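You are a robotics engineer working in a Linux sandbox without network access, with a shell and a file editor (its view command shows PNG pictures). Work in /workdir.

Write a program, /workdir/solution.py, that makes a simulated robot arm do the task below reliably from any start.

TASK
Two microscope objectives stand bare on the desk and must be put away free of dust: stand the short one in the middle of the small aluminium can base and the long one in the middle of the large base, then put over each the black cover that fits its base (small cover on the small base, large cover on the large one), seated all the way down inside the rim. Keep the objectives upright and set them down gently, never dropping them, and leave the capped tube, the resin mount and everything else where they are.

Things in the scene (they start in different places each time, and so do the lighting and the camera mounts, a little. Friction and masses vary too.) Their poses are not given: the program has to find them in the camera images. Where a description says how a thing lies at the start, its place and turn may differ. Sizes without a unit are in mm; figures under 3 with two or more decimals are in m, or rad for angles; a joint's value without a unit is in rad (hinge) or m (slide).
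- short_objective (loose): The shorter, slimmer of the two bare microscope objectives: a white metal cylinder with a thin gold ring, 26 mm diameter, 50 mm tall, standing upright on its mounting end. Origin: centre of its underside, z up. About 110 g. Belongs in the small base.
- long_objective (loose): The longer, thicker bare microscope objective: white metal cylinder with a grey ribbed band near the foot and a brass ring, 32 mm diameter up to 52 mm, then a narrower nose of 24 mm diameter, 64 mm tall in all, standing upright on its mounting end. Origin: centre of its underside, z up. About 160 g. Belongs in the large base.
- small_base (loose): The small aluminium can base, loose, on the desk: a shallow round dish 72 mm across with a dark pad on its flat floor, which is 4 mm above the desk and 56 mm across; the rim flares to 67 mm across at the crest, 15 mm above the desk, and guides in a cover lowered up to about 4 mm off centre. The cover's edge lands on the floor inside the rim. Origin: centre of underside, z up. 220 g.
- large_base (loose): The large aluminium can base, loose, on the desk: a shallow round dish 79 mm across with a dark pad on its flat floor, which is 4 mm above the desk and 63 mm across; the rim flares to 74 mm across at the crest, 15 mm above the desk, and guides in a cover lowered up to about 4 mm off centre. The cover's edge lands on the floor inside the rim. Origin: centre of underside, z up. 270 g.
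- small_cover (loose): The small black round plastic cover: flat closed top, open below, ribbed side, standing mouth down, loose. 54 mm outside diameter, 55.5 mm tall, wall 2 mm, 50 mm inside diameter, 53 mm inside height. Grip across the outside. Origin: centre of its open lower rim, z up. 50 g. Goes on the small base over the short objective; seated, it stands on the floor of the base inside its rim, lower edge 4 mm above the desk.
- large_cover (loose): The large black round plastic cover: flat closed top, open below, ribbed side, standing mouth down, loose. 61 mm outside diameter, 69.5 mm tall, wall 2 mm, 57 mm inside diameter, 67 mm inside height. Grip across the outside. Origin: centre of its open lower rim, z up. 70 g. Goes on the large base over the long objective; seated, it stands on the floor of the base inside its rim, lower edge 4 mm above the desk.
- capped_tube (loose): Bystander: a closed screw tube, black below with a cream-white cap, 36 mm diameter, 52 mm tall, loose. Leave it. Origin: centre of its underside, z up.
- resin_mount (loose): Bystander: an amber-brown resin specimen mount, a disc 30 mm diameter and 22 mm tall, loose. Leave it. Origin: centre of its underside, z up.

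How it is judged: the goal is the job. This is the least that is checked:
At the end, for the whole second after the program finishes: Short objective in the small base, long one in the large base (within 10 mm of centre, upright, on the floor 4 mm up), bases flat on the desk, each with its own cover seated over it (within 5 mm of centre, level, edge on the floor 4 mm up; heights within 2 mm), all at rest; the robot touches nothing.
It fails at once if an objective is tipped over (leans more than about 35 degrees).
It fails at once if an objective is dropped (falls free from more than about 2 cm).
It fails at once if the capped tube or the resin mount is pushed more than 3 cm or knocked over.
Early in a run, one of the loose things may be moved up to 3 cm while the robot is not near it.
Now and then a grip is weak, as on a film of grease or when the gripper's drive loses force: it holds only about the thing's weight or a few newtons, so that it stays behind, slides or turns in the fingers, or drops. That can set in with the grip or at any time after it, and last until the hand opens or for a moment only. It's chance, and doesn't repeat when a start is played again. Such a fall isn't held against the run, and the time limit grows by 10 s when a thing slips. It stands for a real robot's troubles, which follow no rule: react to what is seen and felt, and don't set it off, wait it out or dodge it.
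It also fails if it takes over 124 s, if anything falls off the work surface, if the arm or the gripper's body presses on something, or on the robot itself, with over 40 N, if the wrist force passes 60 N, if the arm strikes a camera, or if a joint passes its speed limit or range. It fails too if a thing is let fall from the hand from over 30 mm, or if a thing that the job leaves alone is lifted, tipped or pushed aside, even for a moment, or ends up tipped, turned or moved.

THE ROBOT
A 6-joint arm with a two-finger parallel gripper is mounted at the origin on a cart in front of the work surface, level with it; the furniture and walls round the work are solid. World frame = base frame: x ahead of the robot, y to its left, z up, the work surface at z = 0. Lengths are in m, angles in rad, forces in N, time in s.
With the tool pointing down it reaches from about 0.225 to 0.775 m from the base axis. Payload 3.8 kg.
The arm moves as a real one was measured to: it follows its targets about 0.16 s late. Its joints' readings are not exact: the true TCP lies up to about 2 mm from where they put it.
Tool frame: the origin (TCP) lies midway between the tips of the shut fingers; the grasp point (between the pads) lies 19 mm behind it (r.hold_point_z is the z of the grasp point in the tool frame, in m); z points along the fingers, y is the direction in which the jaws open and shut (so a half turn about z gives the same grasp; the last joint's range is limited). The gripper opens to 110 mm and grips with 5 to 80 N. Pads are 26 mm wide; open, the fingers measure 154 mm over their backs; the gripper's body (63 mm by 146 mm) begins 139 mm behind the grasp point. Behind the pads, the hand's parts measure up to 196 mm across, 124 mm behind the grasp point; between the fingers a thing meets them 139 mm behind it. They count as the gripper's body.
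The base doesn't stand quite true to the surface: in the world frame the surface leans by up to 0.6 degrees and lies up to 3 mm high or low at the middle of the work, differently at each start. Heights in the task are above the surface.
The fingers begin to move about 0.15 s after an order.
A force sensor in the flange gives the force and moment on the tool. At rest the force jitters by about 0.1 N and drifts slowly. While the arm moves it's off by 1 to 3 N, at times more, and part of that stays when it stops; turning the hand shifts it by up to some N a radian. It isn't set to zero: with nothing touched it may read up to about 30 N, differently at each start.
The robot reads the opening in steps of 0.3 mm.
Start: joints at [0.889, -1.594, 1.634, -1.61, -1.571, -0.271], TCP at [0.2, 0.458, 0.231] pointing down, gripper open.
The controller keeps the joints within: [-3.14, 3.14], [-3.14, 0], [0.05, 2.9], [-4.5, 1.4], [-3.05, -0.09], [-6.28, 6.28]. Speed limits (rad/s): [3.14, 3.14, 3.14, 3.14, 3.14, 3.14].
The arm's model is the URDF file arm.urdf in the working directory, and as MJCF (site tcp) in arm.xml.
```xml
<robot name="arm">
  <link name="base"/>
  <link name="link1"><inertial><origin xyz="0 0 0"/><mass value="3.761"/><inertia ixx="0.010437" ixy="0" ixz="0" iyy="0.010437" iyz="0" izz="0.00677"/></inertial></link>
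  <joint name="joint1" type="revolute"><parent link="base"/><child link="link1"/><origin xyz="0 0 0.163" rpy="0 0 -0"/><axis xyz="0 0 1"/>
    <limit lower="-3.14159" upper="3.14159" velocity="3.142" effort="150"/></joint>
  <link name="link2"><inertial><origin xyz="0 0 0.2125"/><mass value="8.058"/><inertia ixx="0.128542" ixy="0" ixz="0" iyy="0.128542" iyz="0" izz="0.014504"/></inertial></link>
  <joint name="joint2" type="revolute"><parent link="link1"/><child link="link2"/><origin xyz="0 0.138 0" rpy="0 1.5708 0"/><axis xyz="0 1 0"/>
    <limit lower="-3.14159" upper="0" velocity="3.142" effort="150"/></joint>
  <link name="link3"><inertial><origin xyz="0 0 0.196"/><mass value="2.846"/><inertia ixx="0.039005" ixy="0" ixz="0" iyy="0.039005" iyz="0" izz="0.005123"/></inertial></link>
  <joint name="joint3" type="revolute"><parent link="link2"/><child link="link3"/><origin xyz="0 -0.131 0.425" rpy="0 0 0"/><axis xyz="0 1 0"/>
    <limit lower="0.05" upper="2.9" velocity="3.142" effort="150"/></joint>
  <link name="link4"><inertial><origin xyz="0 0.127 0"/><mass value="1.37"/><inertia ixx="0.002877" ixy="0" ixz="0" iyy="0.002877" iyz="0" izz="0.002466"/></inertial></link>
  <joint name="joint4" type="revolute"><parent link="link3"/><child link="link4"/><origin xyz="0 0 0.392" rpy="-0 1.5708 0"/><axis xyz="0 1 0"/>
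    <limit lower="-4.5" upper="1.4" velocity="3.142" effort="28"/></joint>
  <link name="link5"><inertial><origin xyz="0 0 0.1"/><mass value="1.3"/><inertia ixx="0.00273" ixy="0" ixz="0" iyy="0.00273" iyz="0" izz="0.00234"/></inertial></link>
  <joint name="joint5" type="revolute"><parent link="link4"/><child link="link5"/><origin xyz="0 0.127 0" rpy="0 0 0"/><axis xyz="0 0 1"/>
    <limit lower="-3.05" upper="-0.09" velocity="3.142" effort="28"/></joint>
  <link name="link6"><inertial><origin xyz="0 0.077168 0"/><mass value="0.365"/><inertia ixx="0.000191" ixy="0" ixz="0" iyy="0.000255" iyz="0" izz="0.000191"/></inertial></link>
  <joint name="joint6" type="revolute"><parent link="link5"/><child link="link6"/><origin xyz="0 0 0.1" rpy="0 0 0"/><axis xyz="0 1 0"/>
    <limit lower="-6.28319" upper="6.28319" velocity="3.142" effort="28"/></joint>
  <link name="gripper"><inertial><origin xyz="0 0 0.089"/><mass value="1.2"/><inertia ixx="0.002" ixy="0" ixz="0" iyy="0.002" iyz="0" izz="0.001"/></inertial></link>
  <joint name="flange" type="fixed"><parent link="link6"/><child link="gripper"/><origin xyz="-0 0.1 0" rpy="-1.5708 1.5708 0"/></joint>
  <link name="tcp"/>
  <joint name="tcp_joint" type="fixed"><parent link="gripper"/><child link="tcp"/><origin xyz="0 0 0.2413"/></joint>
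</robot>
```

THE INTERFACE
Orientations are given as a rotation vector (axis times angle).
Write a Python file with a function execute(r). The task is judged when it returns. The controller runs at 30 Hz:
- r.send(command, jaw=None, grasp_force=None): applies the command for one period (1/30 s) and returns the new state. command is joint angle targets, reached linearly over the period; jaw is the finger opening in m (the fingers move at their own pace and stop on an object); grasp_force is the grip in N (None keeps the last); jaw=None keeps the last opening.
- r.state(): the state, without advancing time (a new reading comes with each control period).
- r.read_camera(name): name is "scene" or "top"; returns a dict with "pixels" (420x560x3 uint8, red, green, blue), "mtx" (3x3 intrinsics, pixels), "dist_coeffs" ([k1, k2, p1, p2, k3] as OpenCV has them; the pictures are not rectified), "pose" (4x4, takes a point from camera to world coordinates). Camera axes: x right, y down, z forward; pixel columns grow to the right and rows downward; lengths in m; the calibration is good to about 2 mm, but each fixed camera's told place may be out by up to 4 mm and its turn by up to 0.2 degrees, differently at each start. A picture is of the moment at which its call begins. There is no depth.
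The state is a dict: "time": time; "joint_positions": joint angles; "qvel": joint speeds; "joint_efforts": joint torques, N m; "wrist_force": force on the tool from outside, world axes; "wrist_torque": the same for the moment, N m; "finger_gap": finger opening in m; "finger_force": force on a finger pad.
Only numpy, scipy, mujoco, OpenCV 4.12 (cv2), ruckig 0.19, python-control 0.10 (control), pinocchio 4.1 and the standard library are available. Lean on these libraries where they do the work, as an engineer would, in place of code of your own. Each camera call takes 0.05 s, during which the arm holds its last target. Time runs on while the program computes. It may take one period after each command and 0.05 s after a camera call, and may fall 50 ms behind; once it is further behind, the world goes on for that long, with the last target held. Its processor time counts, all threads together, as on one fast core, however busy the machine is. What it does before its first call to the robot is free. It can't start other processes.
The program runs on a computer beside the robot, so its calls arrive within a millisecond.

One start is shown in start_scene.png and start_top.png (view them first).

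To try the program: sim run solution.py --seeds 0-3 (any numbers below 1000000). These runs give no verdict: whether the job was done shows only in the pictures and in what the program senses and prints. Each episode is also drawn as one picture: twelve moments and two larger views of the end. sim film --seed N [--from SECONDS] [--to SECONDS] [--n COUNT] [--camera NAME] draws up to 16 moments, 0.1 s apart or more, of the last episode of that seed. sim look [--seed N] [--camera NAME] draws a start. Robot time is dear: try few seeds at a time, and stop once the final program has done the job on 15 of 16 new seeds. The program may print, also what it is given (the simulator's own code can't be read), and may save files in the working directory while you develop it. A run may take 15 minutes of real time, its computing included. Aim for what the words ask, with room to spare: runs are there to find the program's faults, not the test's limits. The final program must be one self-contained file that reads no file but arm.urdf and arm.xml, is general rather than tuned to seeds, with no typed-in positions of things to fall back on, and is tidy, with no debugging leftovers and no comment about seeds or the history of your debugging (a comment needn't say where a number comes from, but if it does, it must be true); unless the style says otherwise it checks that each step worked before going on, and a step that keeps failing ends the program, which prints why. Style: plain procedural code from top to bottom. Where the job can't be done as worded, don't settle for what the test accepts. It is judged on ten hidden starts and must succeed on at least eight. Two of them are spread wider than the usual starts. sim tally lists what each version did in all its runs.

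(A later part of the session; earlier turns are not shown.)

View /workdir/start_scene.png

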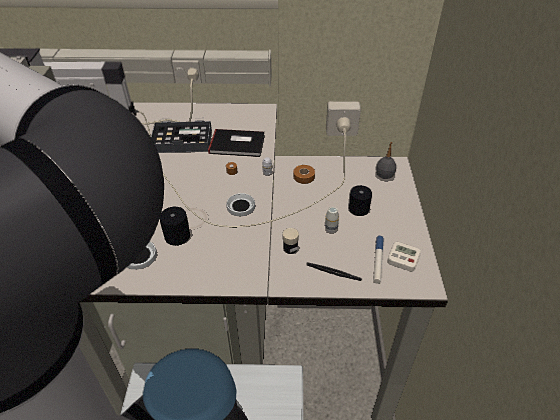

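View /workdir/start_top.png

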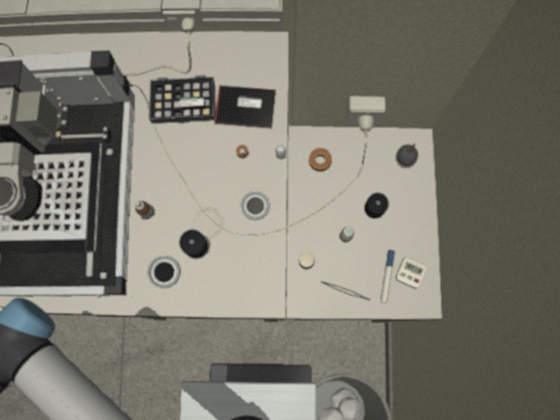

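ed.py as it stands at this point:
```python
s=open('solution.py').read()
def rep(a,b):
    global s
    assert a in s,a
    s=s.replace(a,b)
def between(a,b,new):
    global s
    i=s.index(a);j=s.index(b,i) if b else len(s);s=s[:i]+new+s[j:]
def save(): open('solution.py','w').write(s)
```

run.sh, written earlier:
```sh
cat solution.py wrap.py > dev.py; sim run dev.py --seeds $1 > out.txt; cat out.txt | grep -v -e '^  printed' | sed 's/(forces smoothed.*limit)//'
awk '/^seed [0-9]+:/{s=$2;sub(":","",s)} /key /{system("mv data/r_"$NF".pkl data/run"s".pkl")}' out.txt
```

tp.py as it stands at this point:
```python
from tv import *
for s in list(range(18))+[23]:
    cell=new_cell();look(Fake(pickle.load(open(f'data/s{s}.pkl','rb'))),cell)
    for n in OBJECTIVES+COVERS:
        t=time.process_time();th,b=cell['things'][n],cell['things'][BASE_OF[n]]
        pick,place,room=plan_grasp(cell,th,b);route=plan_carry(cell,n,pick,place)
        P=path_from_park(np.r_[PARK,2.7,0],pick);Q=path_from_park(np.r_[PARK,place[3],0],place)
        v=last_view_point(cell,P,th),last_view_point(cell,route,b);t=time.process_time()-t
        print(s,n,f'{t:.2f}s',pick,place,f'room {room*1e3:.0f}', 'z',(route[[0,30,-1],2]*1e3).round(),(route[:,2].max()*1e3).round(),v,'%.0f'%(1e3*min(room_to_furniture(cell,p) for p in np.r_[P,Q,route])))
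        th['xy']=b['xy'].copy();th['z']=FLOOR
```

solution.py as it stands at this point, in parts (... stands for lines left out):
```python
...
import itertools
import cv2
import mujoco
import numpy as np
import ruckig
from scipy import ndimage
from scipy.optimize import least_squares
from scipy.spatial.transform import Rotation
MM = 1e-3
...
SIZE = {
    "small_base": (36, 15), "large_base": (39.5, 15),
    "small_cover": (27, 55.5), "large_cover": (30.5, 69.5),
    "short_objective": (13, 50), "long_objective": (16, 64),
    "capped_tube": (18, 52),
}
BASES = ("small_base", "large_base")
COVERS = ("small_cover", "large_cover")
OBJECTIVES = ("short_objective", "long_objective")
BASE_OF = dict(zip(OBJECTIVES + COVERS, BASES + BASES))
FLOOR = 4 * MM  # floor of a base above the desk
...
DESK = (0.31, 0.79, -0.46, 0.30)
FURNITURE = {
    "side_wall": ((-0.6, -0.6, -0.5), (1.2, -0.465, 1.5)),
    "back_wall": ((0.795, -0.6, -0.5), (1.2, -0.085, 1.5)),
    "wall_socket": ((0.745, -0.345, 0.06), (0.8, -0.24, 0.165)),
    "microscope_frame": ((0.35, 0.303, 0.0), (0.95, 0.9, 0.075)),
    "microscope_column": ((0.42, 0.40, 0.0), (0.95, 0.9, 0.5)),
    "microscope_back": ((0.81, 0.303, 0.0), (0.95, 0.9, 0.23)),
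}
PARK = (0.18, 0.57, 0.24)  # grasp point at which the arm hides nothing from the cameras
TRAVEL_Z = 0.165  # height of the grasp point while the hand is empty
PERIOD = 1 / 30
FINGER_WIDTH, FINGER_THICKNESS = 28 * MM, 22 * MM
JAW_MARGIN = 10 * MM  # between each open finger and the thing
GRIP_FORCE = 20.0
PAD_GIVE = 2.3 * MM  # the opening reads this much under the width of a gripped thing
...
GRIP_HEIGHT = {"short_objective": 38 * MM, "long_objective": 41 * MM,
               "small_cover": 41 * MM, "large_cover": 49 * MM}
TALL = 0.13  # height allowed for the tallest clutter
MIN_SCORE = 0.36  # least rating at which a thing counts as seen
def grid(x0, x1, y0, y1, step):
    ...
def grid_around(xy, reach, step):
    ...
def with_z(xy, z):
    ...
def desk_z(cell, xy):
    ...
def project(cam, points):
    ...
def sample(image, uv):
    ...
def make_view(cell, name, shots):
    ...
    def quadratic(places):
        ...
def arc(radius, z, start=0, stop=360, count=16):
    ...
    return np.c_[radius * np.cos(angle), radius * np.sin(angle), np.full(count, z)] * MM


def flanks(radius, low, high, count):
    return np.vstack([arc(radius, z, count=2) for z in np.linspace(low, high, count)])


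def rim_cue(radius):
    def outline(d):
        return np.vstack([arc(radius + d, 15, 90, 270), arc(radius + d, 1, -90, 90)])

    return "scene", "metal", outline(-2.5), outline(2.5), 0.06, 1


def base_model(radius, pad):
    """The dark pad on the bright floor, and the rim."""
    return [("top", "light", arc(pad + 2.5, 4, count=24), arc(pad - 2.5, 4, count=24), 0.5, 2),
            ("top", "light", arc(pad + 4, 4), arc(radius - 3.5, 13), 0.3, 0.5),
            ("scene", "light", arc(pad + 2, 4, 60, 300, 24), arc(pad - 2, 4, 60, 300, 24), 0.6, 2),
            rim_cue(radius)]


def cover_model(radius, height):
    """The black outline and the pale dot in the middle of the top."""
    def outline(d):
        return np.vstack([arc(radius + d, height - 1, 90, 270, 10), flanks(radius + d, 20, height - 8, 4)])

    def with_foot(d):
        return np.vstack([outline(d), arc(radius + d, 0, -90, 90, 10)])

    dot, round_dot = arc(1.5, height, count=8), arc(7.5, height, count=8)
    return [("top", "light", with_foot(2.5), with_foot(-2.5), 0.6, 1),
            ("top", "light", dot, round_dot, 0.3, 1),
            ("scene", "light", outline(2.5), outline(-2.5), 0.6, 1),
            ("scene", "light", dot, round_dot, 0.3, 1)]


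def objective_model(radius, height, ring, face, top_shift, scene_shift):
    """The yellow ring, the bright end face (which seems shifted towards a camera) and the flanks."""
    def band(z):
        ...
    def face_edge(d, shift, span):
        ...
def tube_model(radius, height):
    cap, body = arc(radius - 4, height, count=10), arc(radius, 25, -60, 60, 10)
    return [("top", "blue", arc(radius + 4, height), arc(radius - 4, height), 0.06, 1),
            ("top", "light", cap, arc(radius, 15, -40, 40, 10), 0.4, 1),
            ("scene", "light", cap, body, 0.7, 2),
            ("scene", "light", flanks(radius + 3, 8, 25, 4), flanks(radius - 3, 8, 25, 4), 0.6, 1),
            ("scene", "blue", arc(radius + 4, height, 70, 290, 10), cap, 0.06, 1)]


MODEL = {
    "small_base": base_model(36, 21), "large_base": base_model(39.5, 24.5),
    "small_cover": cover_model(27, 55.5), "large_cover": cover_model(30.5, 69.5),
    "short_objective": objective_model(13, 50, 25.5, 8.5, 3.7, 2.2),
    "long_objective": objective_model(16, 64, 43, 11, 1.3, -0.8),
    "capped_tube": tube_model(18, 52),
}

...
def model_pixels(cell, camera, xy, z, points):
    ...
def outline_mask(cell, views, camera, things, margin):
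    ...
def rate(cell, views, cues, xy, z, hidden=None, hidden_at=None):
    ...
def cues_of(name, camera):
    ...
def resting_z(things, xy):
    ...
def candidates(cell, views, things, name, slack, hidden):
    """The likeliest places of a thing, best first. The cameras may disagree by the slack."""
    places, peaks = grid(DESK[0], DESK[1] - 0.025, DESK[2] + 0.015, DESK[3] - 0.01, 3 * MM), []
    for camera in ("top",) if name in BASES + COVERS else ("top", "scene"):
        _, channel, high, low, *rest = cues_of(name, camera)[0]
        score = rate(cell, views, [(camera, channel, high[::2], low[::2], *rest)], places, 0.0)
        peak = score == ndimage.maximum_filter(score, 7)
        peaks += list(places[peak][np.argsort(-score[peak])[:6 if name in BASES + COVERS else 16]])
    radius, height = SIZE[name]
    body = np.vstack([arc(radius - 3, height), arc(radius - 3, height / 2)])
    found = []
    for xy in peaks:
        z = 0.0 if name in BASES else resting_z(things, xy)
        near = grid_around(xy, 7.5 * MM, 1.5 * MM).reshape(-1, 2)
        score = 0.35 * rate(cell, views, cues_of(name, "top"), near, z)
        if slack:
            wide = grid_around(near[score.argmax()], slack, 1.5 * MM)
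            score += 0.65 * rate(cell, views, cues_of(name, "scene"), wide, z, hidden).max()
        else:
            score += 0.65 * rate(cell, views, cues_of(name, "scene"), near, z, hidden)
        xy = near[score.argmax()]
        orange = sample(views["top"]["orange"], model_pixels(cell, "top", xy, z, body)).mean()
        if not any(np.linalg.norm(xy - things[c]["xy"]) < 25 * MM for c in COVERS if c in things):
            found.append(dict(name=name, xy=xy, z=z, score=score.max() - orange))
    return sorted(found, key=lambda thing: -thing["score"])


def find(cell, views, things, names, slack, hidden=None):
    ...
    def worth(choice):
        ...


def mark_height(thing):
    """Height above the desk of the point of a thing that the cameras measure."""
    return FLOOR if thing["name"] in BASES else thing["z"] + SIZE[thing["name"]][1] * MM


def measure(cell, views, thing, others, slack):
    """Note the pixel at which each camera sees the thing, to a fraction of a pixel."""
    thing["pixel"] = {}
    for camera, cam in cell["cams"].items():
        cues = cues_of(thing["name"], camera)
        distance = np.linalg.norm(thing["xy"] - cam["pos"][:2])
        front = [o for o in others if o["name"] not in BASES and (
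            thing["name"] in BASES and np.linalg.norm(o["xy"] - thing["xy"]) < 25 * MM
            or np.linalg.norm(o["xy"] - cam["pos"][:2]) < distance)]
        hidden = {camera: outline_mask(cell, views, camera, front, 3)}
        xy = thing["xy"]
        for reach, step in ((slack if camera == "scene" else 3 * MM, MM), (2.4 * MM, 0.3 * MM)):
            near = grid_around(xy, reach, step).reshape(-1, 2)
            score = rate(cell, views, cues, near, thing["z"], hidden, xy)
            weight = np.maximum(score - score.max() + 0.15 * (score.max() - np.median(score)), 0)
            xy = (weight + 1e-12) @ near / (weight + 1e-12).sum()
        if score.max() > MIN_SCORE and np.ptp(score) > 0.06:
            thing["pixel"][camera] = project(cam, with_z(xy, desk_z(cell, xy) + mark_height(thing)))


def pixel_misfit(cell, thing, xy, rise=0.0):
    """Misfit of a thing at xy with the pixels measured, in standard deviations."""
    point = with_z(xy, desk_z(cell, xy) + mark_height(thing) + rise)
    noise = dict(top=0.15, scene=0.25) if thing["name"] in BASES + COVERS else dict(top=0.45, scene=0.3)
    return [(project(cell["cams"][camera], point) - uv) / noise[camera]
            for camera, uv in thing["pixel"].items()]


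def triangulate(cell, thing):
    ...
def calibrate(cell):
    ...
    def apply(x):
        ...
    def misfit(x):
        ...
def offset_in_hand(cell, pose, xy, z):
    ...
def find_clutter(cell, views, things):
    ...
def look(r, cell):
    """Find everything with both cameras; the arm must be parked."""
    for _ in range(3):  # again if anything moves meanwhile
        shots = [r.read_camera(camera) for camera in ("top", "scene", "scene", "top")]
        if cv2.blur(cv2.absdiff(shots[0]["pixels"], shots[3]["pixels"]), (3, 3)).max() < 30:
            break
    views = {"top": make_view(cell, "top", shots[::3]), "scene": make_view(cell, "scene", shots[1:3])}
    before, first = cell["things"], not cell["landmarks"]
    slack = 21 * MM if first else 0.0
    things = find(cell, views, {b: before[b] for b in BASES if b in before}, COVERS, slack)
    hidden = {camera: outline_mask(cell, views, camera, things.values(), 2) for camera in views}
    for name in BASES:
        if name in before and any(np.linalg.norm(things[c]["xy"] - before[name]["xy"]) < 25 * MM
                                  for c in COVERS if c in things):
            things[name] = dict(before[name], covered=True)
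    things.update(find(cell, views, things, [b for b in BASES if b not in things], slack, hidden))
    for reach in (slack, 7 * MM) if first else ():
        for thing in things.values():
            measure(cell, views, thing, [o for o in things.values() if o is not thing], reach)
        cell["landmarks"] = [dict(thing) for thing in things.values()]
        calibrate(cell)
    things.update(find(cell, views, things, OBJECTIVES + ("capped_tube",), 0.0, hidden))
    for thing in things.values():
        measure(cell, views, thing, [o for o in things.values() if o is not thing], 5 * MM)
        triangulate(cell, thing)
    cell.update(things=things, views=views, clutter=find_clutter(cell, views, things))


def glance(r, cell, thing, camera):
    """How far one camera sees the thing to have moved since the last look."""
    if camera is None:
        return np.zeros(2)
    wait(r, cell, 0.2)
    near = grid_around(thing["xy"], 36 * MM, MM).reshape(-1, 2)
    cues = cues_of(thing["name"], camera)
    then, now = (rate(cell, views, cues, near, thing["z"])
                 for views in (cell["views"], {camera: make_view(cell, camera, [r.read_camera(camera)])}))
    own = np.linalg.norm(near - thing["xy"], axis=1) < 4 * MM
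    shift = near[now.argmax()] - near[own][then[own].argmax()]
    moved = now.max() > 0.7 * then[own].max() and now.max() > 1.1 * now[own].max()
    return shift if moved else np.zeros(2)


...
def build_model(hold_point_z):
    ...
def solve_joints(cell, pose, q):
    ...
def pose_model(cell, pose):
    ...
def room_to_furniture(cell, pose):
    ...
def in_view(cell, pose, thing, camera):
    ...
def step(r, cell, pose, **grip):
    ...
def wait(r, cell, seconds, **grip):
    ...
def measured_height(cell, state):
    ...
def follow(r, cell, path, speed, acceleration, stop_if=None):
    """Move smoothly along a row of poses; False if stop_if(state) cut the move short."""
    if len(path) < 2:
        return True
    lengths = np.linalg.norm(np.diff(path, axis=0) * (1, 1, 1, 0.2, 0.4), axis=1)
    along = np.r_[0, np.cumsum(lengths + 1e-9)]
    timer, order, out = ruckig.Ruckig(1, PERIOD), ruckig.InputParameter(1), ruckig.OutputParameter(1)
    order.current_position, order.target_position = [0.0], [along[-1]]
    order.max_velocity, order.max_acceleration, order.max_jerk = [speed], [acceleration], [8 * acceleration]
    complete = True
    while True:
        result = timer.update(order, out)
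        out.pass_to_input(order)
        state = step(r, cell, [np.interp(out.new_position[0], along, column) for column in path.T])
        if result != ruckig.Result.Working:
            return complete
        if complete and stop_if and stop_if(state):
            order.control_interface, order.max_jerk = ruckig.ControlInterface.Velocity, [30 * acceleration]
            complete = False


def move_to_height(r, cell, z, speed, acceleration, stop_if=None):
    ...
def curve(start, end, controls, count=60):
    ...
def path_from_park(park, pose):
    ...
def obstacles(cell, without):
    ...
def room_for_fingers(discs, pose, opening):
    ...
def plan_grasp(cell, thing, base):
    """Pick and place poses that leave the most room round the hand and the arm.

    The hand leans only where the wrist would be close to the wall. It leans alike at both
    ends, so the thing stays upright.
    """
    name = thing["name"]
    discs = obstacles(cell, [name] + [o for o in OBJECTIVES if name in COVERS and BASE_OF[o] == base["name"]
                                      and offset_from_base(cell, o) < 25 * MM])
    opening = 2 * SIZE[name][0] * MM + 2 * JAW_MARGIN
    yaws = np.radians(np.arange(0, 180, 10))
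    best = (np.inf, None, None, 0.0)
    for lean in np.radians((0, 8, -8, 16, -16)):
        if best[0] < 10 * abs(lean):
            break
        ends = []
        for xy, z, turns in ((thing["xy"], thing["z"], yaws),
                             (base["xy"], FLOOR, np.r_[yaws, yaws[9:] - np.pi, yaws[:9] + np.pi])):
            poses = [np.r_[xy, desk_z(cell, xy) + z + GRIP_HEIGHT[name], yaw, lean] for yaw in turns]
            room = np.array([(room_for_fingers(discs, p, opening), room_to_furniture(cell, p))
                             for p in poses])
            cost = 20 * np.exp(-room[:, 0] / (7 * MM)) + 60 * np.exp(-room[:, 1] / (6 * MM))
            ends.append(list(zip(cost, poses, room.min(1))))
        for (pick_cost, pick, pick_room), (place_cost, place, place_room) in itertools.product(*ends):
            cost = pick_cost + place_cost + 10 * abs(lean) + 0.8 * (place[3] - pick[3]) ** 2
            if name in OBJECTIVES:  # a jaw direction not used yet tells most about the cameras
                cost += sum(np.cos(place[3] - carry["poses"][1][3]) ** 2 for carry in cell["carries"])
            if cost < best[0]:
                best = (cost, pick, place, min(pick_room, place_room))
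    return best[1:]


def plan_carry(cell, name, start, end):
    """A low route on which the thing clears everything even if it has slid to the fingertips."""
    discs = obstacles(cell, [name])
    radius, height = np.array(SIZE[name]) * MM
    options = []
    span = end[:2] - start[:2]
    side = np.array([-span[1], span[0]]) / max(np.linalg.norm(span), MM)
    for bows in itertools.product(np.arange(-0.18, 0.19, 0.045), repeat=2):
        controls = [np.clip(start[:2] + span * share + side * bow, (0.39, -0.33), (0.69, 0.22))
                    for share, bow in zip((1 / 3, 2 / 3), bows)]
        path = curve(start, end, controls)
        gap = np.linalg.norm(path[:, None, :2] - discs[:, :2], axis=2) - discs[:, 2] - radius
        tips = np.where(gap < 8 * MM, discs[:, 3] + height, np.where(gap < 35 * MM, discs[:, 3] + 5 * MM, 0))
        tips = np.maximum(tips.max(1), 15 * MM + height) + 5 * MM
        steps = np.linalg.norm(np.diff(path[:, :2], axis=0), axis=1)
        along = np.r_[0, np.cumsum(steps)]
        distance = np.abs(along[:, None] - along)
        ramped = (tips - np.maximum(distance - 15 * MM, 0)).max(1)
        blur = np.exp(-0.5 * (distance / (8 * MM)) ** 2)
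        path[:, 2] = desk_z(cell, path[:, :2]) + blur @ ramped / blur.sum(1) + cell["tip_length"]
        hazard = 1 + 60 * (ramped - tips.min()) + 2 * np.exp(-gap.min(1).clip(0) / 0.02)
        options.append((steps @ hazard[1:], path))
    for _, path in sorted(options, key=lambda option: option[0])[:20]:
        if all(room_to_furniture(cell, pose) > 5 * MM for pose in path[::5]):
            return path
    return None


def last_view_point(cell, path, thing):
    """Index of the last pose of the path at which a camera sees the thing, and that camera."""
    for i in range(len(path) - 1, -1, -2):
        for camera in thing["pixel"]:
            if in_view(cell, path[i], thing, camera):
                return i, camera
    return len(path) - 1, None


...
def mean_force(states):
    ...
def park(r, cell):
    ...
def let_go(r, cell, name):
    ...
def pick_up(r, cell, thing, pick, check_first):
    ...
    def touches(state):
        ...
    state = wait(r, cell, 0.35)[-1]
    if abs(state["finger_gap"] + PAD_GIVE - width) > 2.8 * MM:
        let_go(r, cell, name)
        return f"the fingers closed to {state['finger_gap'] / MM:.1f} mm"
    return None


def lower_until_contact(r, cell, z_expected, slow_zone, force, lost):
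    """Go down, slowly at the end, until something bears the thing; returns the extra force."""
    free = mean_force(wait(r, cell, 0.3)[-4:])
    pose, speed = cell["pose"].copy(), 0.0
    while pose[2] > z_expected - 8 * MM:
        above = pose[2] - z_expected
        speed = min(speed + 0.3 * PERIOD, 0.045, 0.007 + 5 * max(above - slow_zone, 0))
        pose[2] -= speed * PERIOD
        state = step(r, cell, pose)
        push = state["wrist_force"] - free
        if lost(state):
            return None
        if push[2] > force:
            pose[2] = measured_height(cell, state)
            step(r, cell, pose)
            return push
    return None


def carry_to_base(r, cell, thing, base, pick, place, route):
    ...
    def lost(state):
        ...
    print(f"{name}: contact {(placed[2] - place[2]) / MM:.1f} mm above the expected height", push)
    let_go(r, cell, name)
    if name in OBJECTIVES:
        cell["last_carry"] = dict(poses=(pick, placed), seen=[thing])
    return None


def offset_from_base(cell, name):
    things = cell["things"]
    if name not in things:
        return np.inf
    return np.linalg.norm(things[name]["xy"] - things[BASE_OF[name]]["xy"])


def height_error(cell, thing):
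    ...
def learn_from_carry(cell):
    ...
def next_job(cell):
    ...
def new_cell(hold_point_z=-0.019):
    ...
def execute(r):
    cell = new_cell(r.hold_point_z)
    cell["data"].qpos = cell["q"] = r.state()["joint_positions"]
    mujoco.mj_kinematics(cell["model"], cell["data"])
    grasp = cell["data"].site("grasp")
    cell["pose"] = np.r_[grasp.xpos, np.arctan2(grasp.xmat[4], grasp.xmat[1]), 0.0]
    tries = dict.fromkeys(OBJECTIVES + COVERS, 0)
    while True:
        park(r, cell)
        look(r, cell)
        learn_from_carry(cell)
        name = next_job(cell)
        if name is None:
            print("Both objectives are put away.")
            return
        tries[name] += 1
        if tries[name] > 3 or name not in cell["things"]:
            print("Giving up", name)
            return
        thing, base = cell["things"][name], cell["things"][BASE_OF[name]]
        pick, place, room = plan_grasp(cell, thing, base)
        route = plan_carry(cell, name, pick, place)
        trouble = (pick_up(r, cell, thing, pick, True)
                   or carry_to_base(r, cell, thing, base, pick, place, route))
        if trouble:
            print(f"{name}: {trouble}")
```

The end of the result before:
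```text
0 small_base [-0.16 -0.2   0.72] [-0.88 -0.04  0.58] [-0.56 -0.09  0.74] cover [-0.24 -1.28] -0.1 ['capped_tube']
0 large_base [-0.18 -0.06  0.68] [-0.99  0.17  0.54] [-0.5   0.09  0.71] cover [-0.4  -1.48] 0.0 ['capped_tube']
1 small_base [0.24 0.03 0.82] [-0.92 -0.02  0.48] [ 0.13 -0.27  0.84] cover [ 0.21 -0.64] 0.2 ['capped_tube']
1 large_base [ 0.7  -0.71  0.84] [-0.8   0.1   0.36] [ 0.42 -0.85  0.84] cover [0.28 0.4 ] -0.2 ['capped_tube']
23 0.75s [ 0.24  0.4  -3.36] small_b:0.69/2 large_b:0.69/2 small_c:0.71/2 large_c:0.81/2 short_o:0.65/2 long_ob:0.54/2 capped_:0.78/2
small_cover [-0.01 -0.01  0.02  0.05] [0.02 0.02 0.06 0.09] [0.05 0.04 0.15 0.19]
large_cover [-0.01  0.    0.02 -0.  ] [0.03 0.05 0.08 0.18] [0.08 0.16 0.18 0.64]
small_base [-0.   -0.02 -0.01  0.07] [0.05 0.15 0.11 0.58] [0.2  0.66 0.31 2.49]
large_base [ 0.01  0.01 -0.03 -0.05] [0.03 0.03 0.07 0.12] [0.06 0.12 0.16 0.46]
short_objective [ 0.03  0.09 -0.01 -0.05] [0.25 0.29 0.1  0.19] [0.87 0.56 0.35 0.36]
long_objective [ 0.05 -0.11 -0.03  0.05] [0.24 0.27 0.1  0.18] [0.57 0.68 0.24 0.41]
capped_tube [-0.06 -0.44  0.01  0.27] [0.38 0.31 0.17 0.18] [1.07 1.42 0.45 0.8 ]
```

```bash
cd /workdir; python3 - <<'E'
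from ed import *
between('def rim_cue','def cover_model','''def base_model(radius, pad):
    """The dark pad on the bright floor, and the rim."""
    def outline(d):
        return np.vstack([arc(radius + d, 15, 90, 270), arc(radius + d, 1, -90, 90)])

    return [("top", "light", arc(pad + 2.5, 4, count=24), arc(pad - 2.5, 4, count=24), 0.5, 2),
            ("top", "light", arc(pad + 4, 4), arc(radius - 3.5, 13), 0.3, 0.5),
            ("scene", "light", arc(pad + 2, 4, 60, 300, 24), arc(pad - 2, 4, 60, 300, 24), 0.6, 2),
            ("scene", "metal", outline(-2.5), outline(2.5), 0.06, 1)]


def covered_base_model(radius):
    """The near half of the rim, which is all that a cover leaves to be seen."""
    def outline(d):
        return np.vstack([arc(radius + d, 1, -90, 90), flanks(radius + d, 3, 14, 4)])

    return [("scene", "metal", outline(-2.5), outline(2.5), 0.06, 2),
            ("scene", "light", arc(radius - 1, 15, -100, 100), arc(radius, 10, -100, 100), 0.3, 1)]


''')
rep('''    "capped_tube": tube_model(18, 52),
''','''    "capped_tube": tube_model(18, 52),
    "covered small_base": covered_base_model(36), "covered large_base": covered_base_model(39.5),
''')
between('def measure(','def pixel_misfit','''def measure(cell, views, things, name, reach):
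    """Note the pixel at which each camera sees a thing, to a fraction of a pixel."""
    thing = things[name]
    thing["pixel"] = {}
    for camera, cam in cell["cams"].items():
        cues = cues_of("covered " + name if thing.get("covered") else name, camera)
        if not cues:
            continue
        front = []
        for other in things.values():
            if np.linalg.norm(other["xy"] - thing["xy"]) < 25 * MM:
                hides = name in BASES and other["name"] in OBJECTIVES
            else:
                hides = other["name"] not in BASES and (np.linalg.norm(other["xy"] - cam["pos"][:2])
                                                        < np.linalg.norm(thing["xy"] - cam["pos"][:2]))
            if hides:
                front.append(other)
        hidden = {camera: outline_mask(cell, views, camera, front, 3)}
        xy = thing["xy"]
        for span, spacing in ((reach if camera == "scene" else 3 * MM, MM), (2.4 * MM, 0.3 * MM)):
            near = grid_around(xy, span, spacing).reshape(-1, 2)
            score = rate(cell, views, cues, near, thing["z"], hidden, xy)
            weight = np.maximum(score - score.max() + 0.15 * (score.max() - np.median(score)), 1e-12)
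            xy = weight @ near / weight.sum()
        if score.max() > 0.3 and np.ptp(score) > 0.06:
            thing["pixel"][camera] = project(cam, with_z(xy, desk_z(cell, xy) + mark_height(thing)))


''')
between('    for reach in (slack, 7 * MM)','def glance','''    for reach in (slack, 7 * MM) if first else ():
        for name in things:
            measure(cell, views, things, name, reach)
        cell["landmarks"] = [dict(thing) for thing in things.values()]
        calibrate(cell)
    things.update(find(cell, views, things, ["capped_tube"], 0.0, hidden))
    tall = [thing for name, thing in things.items() if name not in BASES]
    hidden = {camera: outline_mask(cell, views, camera, tall, 2) for camera in views}
    things.update(find(cell, views, things, OBJECTIVES, 0.0, hidden))
    for name, thing in things.items():
        measure(cell, views, things, name, 8 * MM if thing.get("covered") else 5 * MM)
        triangulate(cell, thing)
    cell.update(things=things, views=views, clutter=find_clutter(cell, views, things))


''')
rep('''        if not any(np.linalg.norm(xy - things[c]["xy"]) < 25 * MM for c in COVERS if c in things):
''','''        if not any(np.linalg.norm(xy - other["xy"]) < 25 * MM
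                   for other in things.values() if other["name"] not in BASES):
''')
rep('''    lengths = np.linalg.norm(np.diff(path, axis=0) * (1, 1, 1, 0.2, 0.4), axis=1)
''','''    bearing = np.arctan2(path[:, 1], path[:, 0])
    scaled = np.c_[path[:, :3], 0.33 * (path[:, 3] - bearing), 0.5 * path[:, 4]]
    lengths = np.diff(scaled, axis=0)  # turns count as lengths, which bounds the wrist's speed
    lengths = np.maximum(np.linalg.norm(lengths[:, :3], axis=1), np.abs(lengths[:, 3:]).max(1))
''')
rep('''                best = (cost, pick, place, min(pick_room, place_room))
    return best[1:]
''','''                best = (cost, pick, place, min(pick_room, place_room))
    _, pick, place, room = best
    # Half a turn of the hand gives the same grasp: take the form nearest to the present pose.
    turns = round((np.clip(cell["pose"][3], 0, np.pi) - pick[3]) / np.pi)
    for pose in (pick, place):
        pose[3:] = pose[3] + turns * np.pi, pose[4] * (-1) ** turns
    return pick, place, room
''')
between('def lower_until_contact','def offset_from_base','''def has_lost(name, state):
    return state["finger_gap"] < 2 * SIZE[name][0] * MM - 13.5 * MM


def lower_until_contact(r, cell, name, z_expected):
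    """Go down, slowly at the end, until something bears the thing or it must be down."""
    slow_zone, force = (12 * MM, 7.0) if name in COVERS else (4 * MM, 4.0)
    free = mean_force(wait(r, cell, 0.3)[-4:])
    pose, speed = cell["pose"].copy(), 0.0
    while pose[2] > z_expected - 5 * MM:
        above = pose[2] - z_expected
        speed = min(speed + 0.3 * PERIOD, 0.045, 0.007 + 5 * max(above - slow_zone, 0))
        pose[2] -= speed * PERIOD
        state = step(r, cell, pose)
        if state["wrist_force"][2] - free[2] > force or has_lost(name, state):
            pose[2] = measured_height(cell, state)
            step(r, cell, pose)
            break
    wait(r, cell, 0.2)


def carry_to_base(r, cell, thing, base, pick, place, route):
    """Carry the gripped thing to its base and set it down; returns what went wrong, if anything."""
    name = thing["name"]

    def lost(state):
        return has_lost(name, state)

    pause, camera = last_view_point(cell, route, base)
    if (not move_to_height(r, cell, route[0, 2], 0.12, 0.5, lost)
            or any(map(lost, wait(r, cell, 0.25)))):
        return "it did not come up with the fingers"
    if not follow(r, cell, route[:pause + 1], 0.22, 0.5, lost):
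        return "it slipped from the fingers on the way"
    rest, shift = route[pause:], glance(r, cell, base, camera)
    if shift.any():
        base["xy"] = base["xy"] + shift
        place[:2] += shift
        rest = plan_carry(cell, name, cell["pose"], place)[0]
        move_to_height(r, cell, rest[0, 2], 0.12, 0.5)
    if not follow(r, cell, rest, 0.22, 0.5, lost):
        return "it slipped from the fingers on the way"
    lower_until_contact(r, cell, name, place[2])
    if lost(r.state()):
        return "it slipped from the fingers over the base"

    # An early touch means that the thing has slid in the fingers, or that it is not over the
    # floor of the base. The second is possible if it is too early for a slide or the base was hidden.
    early = cell["pose"][2] - place[2]
    most_slide = SIZE[name][1] * MM - GRIP_HEIGHT[name] + cell["tip_length"]
    if early > most_slide or (early > 5 * MM and camera is None and name in OBJECTIVES):
        back = plan_carry(cell, name, place, pick)[0]
        move_to_height(r, cell, back[0, 2], 0.12, 0.5)
        if follow(r, cell, back, 0.22, 0.5, lost):
            lower_until_contact(r, cell, name, pick[2])
            let_go(r, cell, name)
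        return f"it touched something {early / MM:.0f} mm too high and was taken back"
    if name in OBJECTIVES and abs(early) < 4 * MM:
        cell["last_carry"] = dict(poses=(pick, cell["pose"].copy()), seen=[thing])
    let_go(r, cell, name)
    return None


''')
between('    for _, path in sorted(options','def last_view_point','''    best = (None, -np.inf)
    for _, path in sorted(options, key=lambda option: option[0])[:20]:
        room = min(room_to_furniture(cell, pose) for pose in path[::5])
        if room > best[1]:
            best = (path, room)
        if room > 10 * MM:
            break
    return best


''')
rep('route = plan_carry(cell, name, pick, place)','route, route_room = plan_carry(cell, name, pick, place)')
save()
E
sed -i 's/route=plan_carry(cell,n,pick,place)/route=plan_carry(cell,n,pick,place)[0]/; s/^    for n in OBJ/    cell["pose"]=np.r_[PARK,2.7,0]\n    for n in OBJ/' tp.py
sed -i "s/^_trace('lower_until.*/_trace('lower_until_contact',lambda o,r,c,n,z:f\"dz {(c['pose'][2]-z)*1e3:.1f}\")/" wrap.py
python3 tv.py | cut -c1-200; python3 tp.py | tail -3; bash run.sh 2-7
```

```text
0 0.85s [-0.15 -0.57  5.65] small_b:0.76/2 large_b:0.75/2 small_c:0.77/2 large_c:0.78/2 short_o:0.64/2 long_ob:0.70/2 capped_:0.80/2
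1 0.81s [ 0.49 -1.63  0.64] small_b:0.76/2 large_b:0.79/2 small_c:0.85/2 large_c:0.86/2 short_o:0.67/2 long_ob:0.73/2 capped_:0.84/2
2 0.77s [-0.61 -0.59  1.37] small_b:0.82/2 large_b:0.79/2 small_c:0.84/2 large_c:0.85/2 short_o:0.64/2 long_ob:0.66/2 capped_:0.80/2
3 0.80s [-0.13  0.71 -2.95] small_b:0.79/2 large_b:0.79/2 small_c:0.84/2 large_c:0.87/2 short_o:0.69/2 long_ob:0.47/2 capped_:0.85/2
4 0.78s [ 0.82 -1.27 -3.78] small_b:0.73/2 large_b:0.72/2 small_c:0.81/2 large_c:0.82/2 short_o:0.63/2 long_ob:0.50/2 capped_:0.65/2
5 0.85s [ 0.22 -1.11  1.78] small_b:0.77/2 large_b:0.80/2 small_c:0.73/2 large_c:0.77/2 short_o:0.59/2 long_ob:0.48/2 capped_:0.67/2
6 0.80s [ 0.77 -2.73  1.54] small_b:0.73/2 large_b:0.71/2 small_c:0.74/2 large_c:0.83/2 short_o:0.61/2 long_ob:0.54/2 capped_:0.70/2
7 0.78s [-0.48 -0.31  7.61] small_b:0.72/2 large_b:0.77/2 small_c:0.81/2 large_c:0.67/2 short_o:0.56/2 long_ob:0.50/2 capped_:0.75/2
8 0.80s [ 1.04 -1.22 -8.77] small_b:0.78/2 large_b:0.79/2 small_c:0.84/2 large_c:0.83/2 short_o:0.62/2 long_ob:0.42/2 capped_:0.66/1
9 0.80s [-0.4  -1.28 -1.19] small_b:0.81/2 large_b:0.78/2 small_c:0.85/2 large_c:0.74/2 short_o:0.64/2 long_ob:0.60/2 capped_:0.77/2
10 0.76s [ 0.5  -1.11  1.77] small_b:0.78/2 large_b:0.73/2 small_c:0.77/2 large_c:0.64/2 short_o:0.66/2 long_ob:0.68/2 capped_:0.75/2
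11 0.79s [-0.38  1.89 -3.13] small_b:0.75/2 large_b:0.72/2 small_c:0.83/2 large_c:0.85/2 short_o:0.70/2 long_ob:0.72/2 capped_:0.86/2
12 0.77s [-0.11  3.57 -4.04] small_b:0.80/2 large_b:0.82/2 small_c:0.84/2 large_c:0.83/2 short_o:0.65/2 long_ob:0.51/2 capped_:0.77/2
13 0.82s [-0.1   0.09  0.18] small_b:0.81/2 large_b:0.83/2 small_c:0.82/2 large_c:0.82/2 short_o:0.71/2 long_ob:0.57/2 capped_:0.84/2
14 0.79s [0.37 0.63 0.58] small_b:0.74/2 large_b:0.71/2 small_c:0.79/2 large_c:0.78/2 short_o:0.68/2 long_ob:0.59/2 capped_:0.77/2
15 0.83s [-0.51 -1.59  7.97] small_b:0.74/2 large_b:0.75/2 small_c:0.82/2 large_c:0.80/2 short_o:0.61/2 long_ob:0.52/2 capped_:0.73/2
16 0.82s [ 0.43 -2.98 -0.01] small_b:0.76/2 large_b:0.78/2 small_c:0.80/2 large_c:0.87/2 short_o:0.64/2 long_ob:0.55/2 capped_:0.79/2
17 0.80s [0.56 0.24 3.75] small_b:0.78/2 large_b:0.78/2 small_c:0.81/2 large_c:0.81/2 short_o:0.70/2 long_ob:0.64/2 capped_:0.79/2
23 0.79s [ 0.24  0.4  -3.36] small_b:0.69/2 large_b:0.69/2 small_c:0.71/2 large_c:0.81/2 short_o:0.65/2 long_ob:0.54/2 capped_:0.78/2
small_cover [-0.01 -0.01  0.02  0.05] [0.02 0.02 0.06 0.09] [0.05 0.04 0.15 0.19]
large_cover [-0.01  0.    0.02 -0.  ] [0.03 0.05 0.08 0.18] [0.07 0.16 0.18 0.65]
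small_base [-0.   -0.02 -0.01  0.07] [0.05 0.15 0.11 0.58] [0.2  0.66 0.31 2.49]
large_base [ 0.01  0.01 -0.03 -0.05] [0.03 0.03 0.07 0.12] [0.06 0.12 0.16 0.46]
capped_tube [-0.06 -0.44  0.01  0.27] [0.38 0.31 0.17 0.18] [1.07 1.42 0.45 0.8 ]
short_objective [ 0.03  0.09 -0.01 -0.05] [0.25 0.29 0.1  0.19] [0.87 0.56 0.35 0.36]
long_objective [ 0.06 -0.11 -0.03  0.05] [0.24 0.26 0.1  0.18] [0.57 0.68 0.24 0.41]
23 long_objective 0.04s [0.41 0.22 0.04 2.97 0.  ] [0.42 0.13 0.04 2.97 0.  ] room 54 z [102. 102. 102.] 102.0 ((35, 'top'), (59, None)) 59
23 small_cover 0.03s [ 0.72 -0.04  0.04  1.57  0.  ] [0.65 0.02 0.04 1.75 0.  ] room 33 z [103. 138. 159.] 159.0 ((59, 'scene'), (59, 'scene')) 39
23 large_cover 0.05s [ 0.57 -0.38  0.05  3.49  0.14] [0.42 0.13 0.05 3.49 0.14] room 40 z [110. 109. 161.] 161.0 ((59, 'scene'), (39, 'scene')) 46
seed 2: ran (66.98 s, 4.08 s of it while the program computed)
  peaks : {'wrist_N': 8.52, 'joint_speed': 0.62}
    [  2.0] look sc:0.84/2 lc:0.85/2 sb:0.82/2 lb:0.79/2 ct:0.80/2 so:0.65/2 lo:0.65/2
    [  2.0] plan_grasp short_objective (array([ 0.564, -0.329,  0.037,  2.618,  0.   ]), array([0.473, 0.217, 0.042, 2.618, 0.   ]), np.float64(0.03661189496457669))
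    [ 13.9] lower_until_contact dz 2.6
    [ 17.7] look sc:0.84/2 lc:0.85/2 sb:0.60/2 lb:0.79/2 ct:0.80/2 so:0.61/2(off 3.3,dz 0.0) lo:0.65/2
    [ 17.8] plan_grasp long_objective (array([ 0.608, -0.048,  0.041,  4.189, -0.   ]), array([ 0.592,  0.064,  0.046,  4.189, -0.   ]), np.float64(0.04699574571870738))
    [ 28.5] lower_until_contact dz 0.0
    [ 32.6] look sc:0.83/2 lc:0.85/2 sb:0.60/2 lb:0.55/2 ct:0.79/2 so:0.60/2(off 3.1,dz -0.3) lo:0.62/2(off 2.7,dz -2.9)
    [ 32.7] plan_grasp small_cover (array([0.694, 0.066, 0.042, 2.269, 0.   ]), array([0.472, 0.213, 0.047, 2.443, 0.   ]), np.float64(0.04228399246659234))
    [ 45.3] lower_until_contact dz -0.7
    [ 49.1] look sc:0.75/2(off 1.3,dz -0.1) lc:0.85/2 sb:0.60/1 lb:0.54/2 ct:0.79/2 so:0.36/1 lo:0.64/2(off 3.8,dz -2.0)
    [ 49.1] plan_grasp large_cover (array([0.436, 0.103, 0.05 , 2.269, 0.   ]), array([0.591, 0.063, 0.054, 2.269, 0.   ]), np.float64(0.03125488614083348))
    [ 61.7] lower_until_contact dz 0.3
    [ 65.6] look sc:0.76/2(off 1.4,dz -0.4) lc:0.82/2(off 1.5,dz -0.5) sb:0.60/1 lb:0.54/1 ct:0.79/2
    Both objectives are put away.
    key 25067375
seed 3: ran (71.33 s, 3.7 s of it while the program computed)
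  peaks : {'wrist_N': 10.22, 'joint_speed': 0.51}
    [  2.0] look sc:0.85/2 lc:0.87/2 sb:0.79/2 lb:0.79/2 ct:0.84/2 so:0.68/2 lo:0.46/2
    [  2.0] plan_grasp short_objective (array([0.479, 0.142, 0.037, 1.745, 0.   ]), array([ 0.517, -0.264,  0.042,  1.745,  0.   ]), np.float64(0.019664686459069214))
    [ 11.0] glance small_base scene [-0.021  0.   ]
    [ 14.3] lower_until_contact dz -2.1
    [ 19.0] look sc:0.86/2 lc:0.87/2 sb:0.64/2 lb:0.78/2 ct:0.85/2 so:0.64/2(off 0.7,dz -1.8) lo:0.47/2
    [ 19.0] plan_grasp long_objective (array([ 0.625, -0.088,  0.041,  0.349,  0.   ]), array([ 0.441, -0.07 ,  0.044,  0.175,  0.   ]), np.float64(0.05207771436954064))
    [ 30.4] lower_until_contact dz -1.8
    [ 34.8] look sc:0.86/2 lc:0.86/2 sb:0.65/2 lb:0.64/2 ct:0.85/2 so:0.66/2(off 1.1,dz -1.3) lo:0.58/2(off 0.9,dz -3.2)
    [ 34.8] plan_grasp small_cover (array([0.42 , 0.091, 0.04 , 0.   , 0.   ]), array([ 0.498, -0.263,  0.044,  0.   ,  0.   ]), np.float64(0.03597456429573853))
    [ 48.3] lower_until_contact dz -0.3
    [ 52.9] look sc:0.83/2(off 2.1,dz -0.7) lc:0.87/2 sb:0.65/1 lb:0.64/2 ct:0.85/2 lo:0.58/2(off 0.7,dz -2.8)
    [ 52.9] plan_grasp large_cover (array([ 0.408,  0.183,  0.048, -0.873, -0.   ]), array([ 0.442, -0.07 ,  0.052, -0.873, -0.   ]), np.float64(0.06))
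    [ 65.9] lower_until_contact dz -0.4
    [ 70.0] look sc:0.83/2(off 1.9,dz -0.5) lc:0.81/2(off 1.2,dz -1.0) sb:0.65/1 lb:0.64/1 ct:0.85/2
    Both objectives are put away.
    key 25524735
seed 4: ran (70.52 s, 3.82 s of it while the program computed)
  peaks : {'wrist_N': 9.81, 'joint_speed': 0.59}
    [  1.9] look sc:0.81/2 lc:0.82/2 sb:0.73/2 lb:0.72/2 ct:0.65/2 so:0.62/2 lo:0.50/2
    [  1.9] plan_grasp short_objective (array([ 0.461, -0.108,  0.039,  2.967,  0.   ]), array([0.474, 0.233, 0.042, 2.618, 0.   ]), np.float64(0.02409512772341191))
    [  9.5] glance small_base top [-0.009  0.016]
    [ 13.6] lower_until_contact dz 0.7
    [ 17.3] look sc:0.80/2 lc:0.81/2 sb:0.56/2 lb:0.73/2 ct:0.65/2 so:0.58/2(off 3.0,dz -0.2) lo:0.49/2
    [ 17.4] plan_grasp long_objective (array([ 0.584, -0.046,  0.042,  4.189, -0.   ]), array([ 0.665,  0.062,  0.045,  4.189, -0.   ]), np.float64(0.04067863992150132))
    [ 28.6] lower_until_contact dz -2.5
    [ 32.7] look sc:0.81/2 lc:0.82/2 sb:0.58/2 lb:0.54/2 ct:0.65/2 so:0.60/2(off 2.9,dz -0.4) lo:0.45/2(off 0.7,dz -4.2)
    [ 32.8] plan_grasp small_cover (array([ 0.557, -0.335,  0.042,  2.443,  0.   ]), array([0.467, 0.248, 0.045, 2.618, 0.   ]), np.float64(0.014375330421027482))
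    [ 47.8] lower_until_contact dz 0.4
    [ 51.5] look sc:0.75/2(off 1.1,dz -0.1) lc:0.82/2 sb:0.58/1 lb:0.53/2 ct:0.64/2 lo:0.49/2(off 1.0,dz -3.0)
    [ 51.5] plan_grasp large_cover (array([ 0.499, -0.204,  0.05 ,  2.793,  0.   ]), array([0.665, 0.063, 0.052, 2.793, 0.   ]), np.float64(0.06))
    [ 65.2] lower_until_contact dz 0.7
    [ 69.2] look sc:0.75/2(off 1.1,dz -0.3) lc:0.79/2(off 0.6,dz -0.1) sb:0.58/1 lb:0.53/1 ct:0.65/2
    Both objectives are put away.
    key 27803729
seed 5: ran (69.98 s, 4.48 s of it while the program computed)
  peaks : {'wrist_N': 10.01, 'joint_speed': 0.58}
    [  1.9] look sc:0.73/2 lc:0.77/2 sb:0.76/2 lb:0.80/2 ct:0.67/2 so:0.62/2 lo:0.50/2
    [  1.9] plan_grasp short_objective (array([ 0.437,  0.215,  0.039,  3.316, -0.   ]), array([ 0.621, -0.078,  0.042,  3.316, -0.   ]), np.float64(0.05057587344331964))
    short_objective: it did not come up with the fingers
    [ 10.9] look sc:0.67/2 lc:0.77/2 sb:0.77/2 lb:0.79/2 ct:0.68/2 so:0.58/2 lo:0.48/2
    [ 10.9] plan_grasp short_objective (array([ 0.438,  0.215,  0.039,  3.491, -0.   ]), array([ 0.621, -0.078,  0.042,  3.491, -0.   ]), np.float64(0.05428659582981524))
    short_objective: it did not come up with the fingers
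    [ 19.7] look sc:0.67/2 lc:0.77/2 sb:0.77/2 lb:0.80/2 ct:0.67/2 so:0.57/2 lo:0.49/2
    [ 19.7] plan_grasp short_objective (array([ 0.439,  0.216,  0.039,  3.491, -0.   ]), array([ 0.621, -0.078,  0.042,  3.491, -0.   ]), np.float64(0.05393733783258485))
    [ 31.7] lower_until_contact dz -1.7
    [ 36.0] look sc:0.67/2 lc:0.77/2 sb:0.60/2 lb:0.79/2 ct:0.67/2 so:0.53/2(off 0.6,dz 2.6) lo:0.49/2
    [ 36.0] plan_grasp long_objective (array([0.485, 0.125, 0.043, 1.92 , 0.   ]), array([ 0.515, -0.255,  0.045,  1.92 ,  0.   ]), np.float64(0.052416771753219495))
    [ 47.8] lower_until_contact dz -1.1
    [ 52.2] look sc:0.68/2 lc:0.77/2 sb:0.59/2 lb:0.58/2 ct:0.67/2 so:0.56/2(off 0.5,dz 1.3) lo:0.49/2(off 2.5,dz -0.7)
    [ 52.3] plan_grasp small_cover (array([ 0.733, -0.014,  0.041,  0.524,  0.   ]), array([ 0.622, -0.08 ,  0.045,  0.524,  0.   ]), np.float64(0.04932066743565229))
    [ 64.5] lower_until_contact dz -0.8
    [ 68.6] look sc:0.82/2(off 0.5,dz -0.5) lc:0.78/2 sb:0.59/1 lb:0.58/2 ct:0.67/2 so:0.54/2
    Giving up long_objective
    key 24434165
seed 6: ran (100.41 s, 5.33 s of it while the program computed)
  peaks : {'wrist_N': 11.85, 'joint_speed': 0.6}
    [  1.9] look sc:0.74/2 lc:0.83/2 sb:0.72/2 lb:0.71/2 ct:0.70/2 so:0.61/2 lo:0.55/2
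    [  1.9] plan_grasp short_objective (array([ 0.462, -0.265,  0.039,  2.967,  0.   ]), array([ 0.589, -0.311,  0.042,  2.967,  0.   ]), np.float64(0.03965796438191159))
    [  9.4] glance small_base None [0. 0.]
    [ 10.9] lower_until_contact dz 12.9
    [ 14.8] lower_until_contact dz 3.2
    short_objective: it touched something 13 mm too high and was taken back
    [ 19.3] look sc:0.74/2 lc:0.83/2 sb:0.72/2 lb:0.71/2 ct:0.71/2 so:0.61/2 lo:0.54/2
    [ 19.3] plan_grasp short_objective (array([ 0.466, -0.266,  0.039,  2.967,  0.   ]), array([ 0.573, -0.319,  0.042,  2.967,  0.   ]), np.float64(0.04114383603984136))
    [ 26.7] glance small_base None [0. 0.]
    [ 29.2] lower_until_contact dz -0.4
    [ 33.8] look sc:0.74/2 lc:0.83/2 sb:0.57/2 lb:0.71/2 ct:0.70/2 so:0.59/2(off 6.3,dz -0.5) lo:0.55/2
    [ 33.8] plan_grasp short_objective (array([ 0.574, -0.319,  0.044,  4.363, -0.   ]), array([ 0.568, -0.318,  0.044,  4.363, -0.   ]), np.float64(0.04374265111029608))
    [ 43.7] lower_until_contact dz -0.0
    [ 48.3] look sc:0.74/2 lc:0.83/2 sb:0.58/2 lb:0.71/2 ct:0.71/2 so:0.63/2(off 1.3,dz -0.4) lo:0.53/2
    [ 48.4] plan_grasp long_objective (array([ 0.459, -0.06 ,  0.043,  3.665, -0.   ]), array([ 0.669, -0.074,  0.047,  3.665, -0.   ]), np.float64(0.040299445769805375))
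    [ 55.9] glance large_base None [0. 0.]
    [ 58.6] lower_until_contact dz -0.5
    [ 63.0] look sc:0.73/2 lc:0.84/2 sb:0.57/2 lb:0.51/2 ct:0.70/2 so:0.62/2(off 1.2,dz -0.1) lo:0.54/2(off 1.2,dz -3.3)
    [ 63.1] plan_grasp small_cover (array([ 0.701,  0.03 ,  0.042,  3.84 , -0.   ]), array([ 0.568, -0.319,  0.046,  3.84 , -0.   ]), np.float64(0.03927411174557089))
    [ 77.0] lower_until_contact dz -0.8
    [ 81.5] look sc:0.75/2(off 1.0,dz -0.2) lc:0.82/2 sb:0.57/1 lb:0.53/2 ct:0.70/2 lo:0.55/2(off 0.9,dz -3.0)
    [ 81.5] plan_grasp large_cover (array([ 0.444,  0.132,  0.051,  3.665, -0.   ]), array([ 0.669, -0.073,  0.054,  3.665, -0.   ]), np.float64(0.044253256809672466))
    [ 94.9] lower_until_contact dz -0.7
    [ 99.0] look sc:0.75/2(off 1.0,dz -0.1) lc:0.75/2(off 0.7,dz 0.0) sb:0.57/1 lb:0.53/1 ct:0.71/2
    Both objectives are put away.
    key 26235246
seed 7: ran (70.43 s, 3.89 s of it while the program computed)
  peaks : {'wrist_N': 9.29, 'joint_speed': 0.58}
    [  1.9] look sc:0.81/2 lc:0.67/2 sb:0.72/2 lb:0.77/2 ct:0.74/2 so:0.56/2 lo:0.48/2
    [  1.9] plan_grasp short_objective (array([ 0.717, -0.051,  0.038,  3.84 , -0.   ]), array([ 0.661,  0.049,  0.043,  3.84 , -0.   ]), np.float64(0.04052710026252271))
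    [ 12.7] lower_until_contact dz -0.4
    [ 16.9] look sc:0.81/2 lc:0.67/2 sb:0.57/2 lb:0.77/2 ct:0.74/2 so:0.60/2(off 3.7,dz -0.0) lo:0.49/2
    [ 16.9] plan_grasp long_objective (array([0.412, 0.224, 0.043, 2.793, 0.   ]), array([ 0.501, -0.2  ,  0.044,  2.443,  0.   ]), np.float64(0.03654128761476998))
    [ 29.3] lower_until_contact dz 0.3
    [ 33.6] look sc:0.81/2 lc:0.67/2 sb:0.58/2 lb:0.60/2 ct:0.74/2 so:0.61/2(off 3.7,dz -0.2) lo:0.53/2(off 2.5,dz -1.7)
    [ 33.7] plan_grasp small_cover (array([0.48 , 0.136, 0.042, 2.618, 0.   ]), array([0.66 , 0.046, 0.045, 2.618, 0.   ]), np.float64(0.06))
    [ 46.0] lower_until_contact dz 0.5
    [ 50.1] look sc:0.77/2(off 2.2,dz 0.3) lc:0.67/2 sb:0.58/1 lb:0.60/2 ct:0.74/2 so:0.40/1 lo:0.52/2(off 2.9,dz -1.4)
    [ 50.1] plan_grasp large_cover (array([ 0.625, -0.374,  0.046,  4.014,  0.14 ]), array([ 0.502, -0.202,  0.051,  3.316,  0.14 ]), np.float64(0.012668705361976479))
    [ 64.9] lower_until_contact dz -0.7
    [ 69.1] look sc:0.77/2(off 1.9,dz 0.3) lc:0.77/2(off 0.5,dz 0.0) sb:0.58/1 lb:0.60/1 ct:0.74/2
    Both objectives are put away.
    key 26418428
seed 2 drawn, picture: /workdir/pics/film_53_2.png
seed 3 drawn, picture: /workdir/pics/film_53_3.png
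seed 4 drawn, picture: /workdir/pics/film_53_4.png
seed 5 drawn, picture: /workdir/pics/film_53_5.png
seed 6 drawn, picture: /workdir/pics/film_53_6.png
seed 7 drawn, picture: /workdir/pics/film_53_7.png
6 run
```

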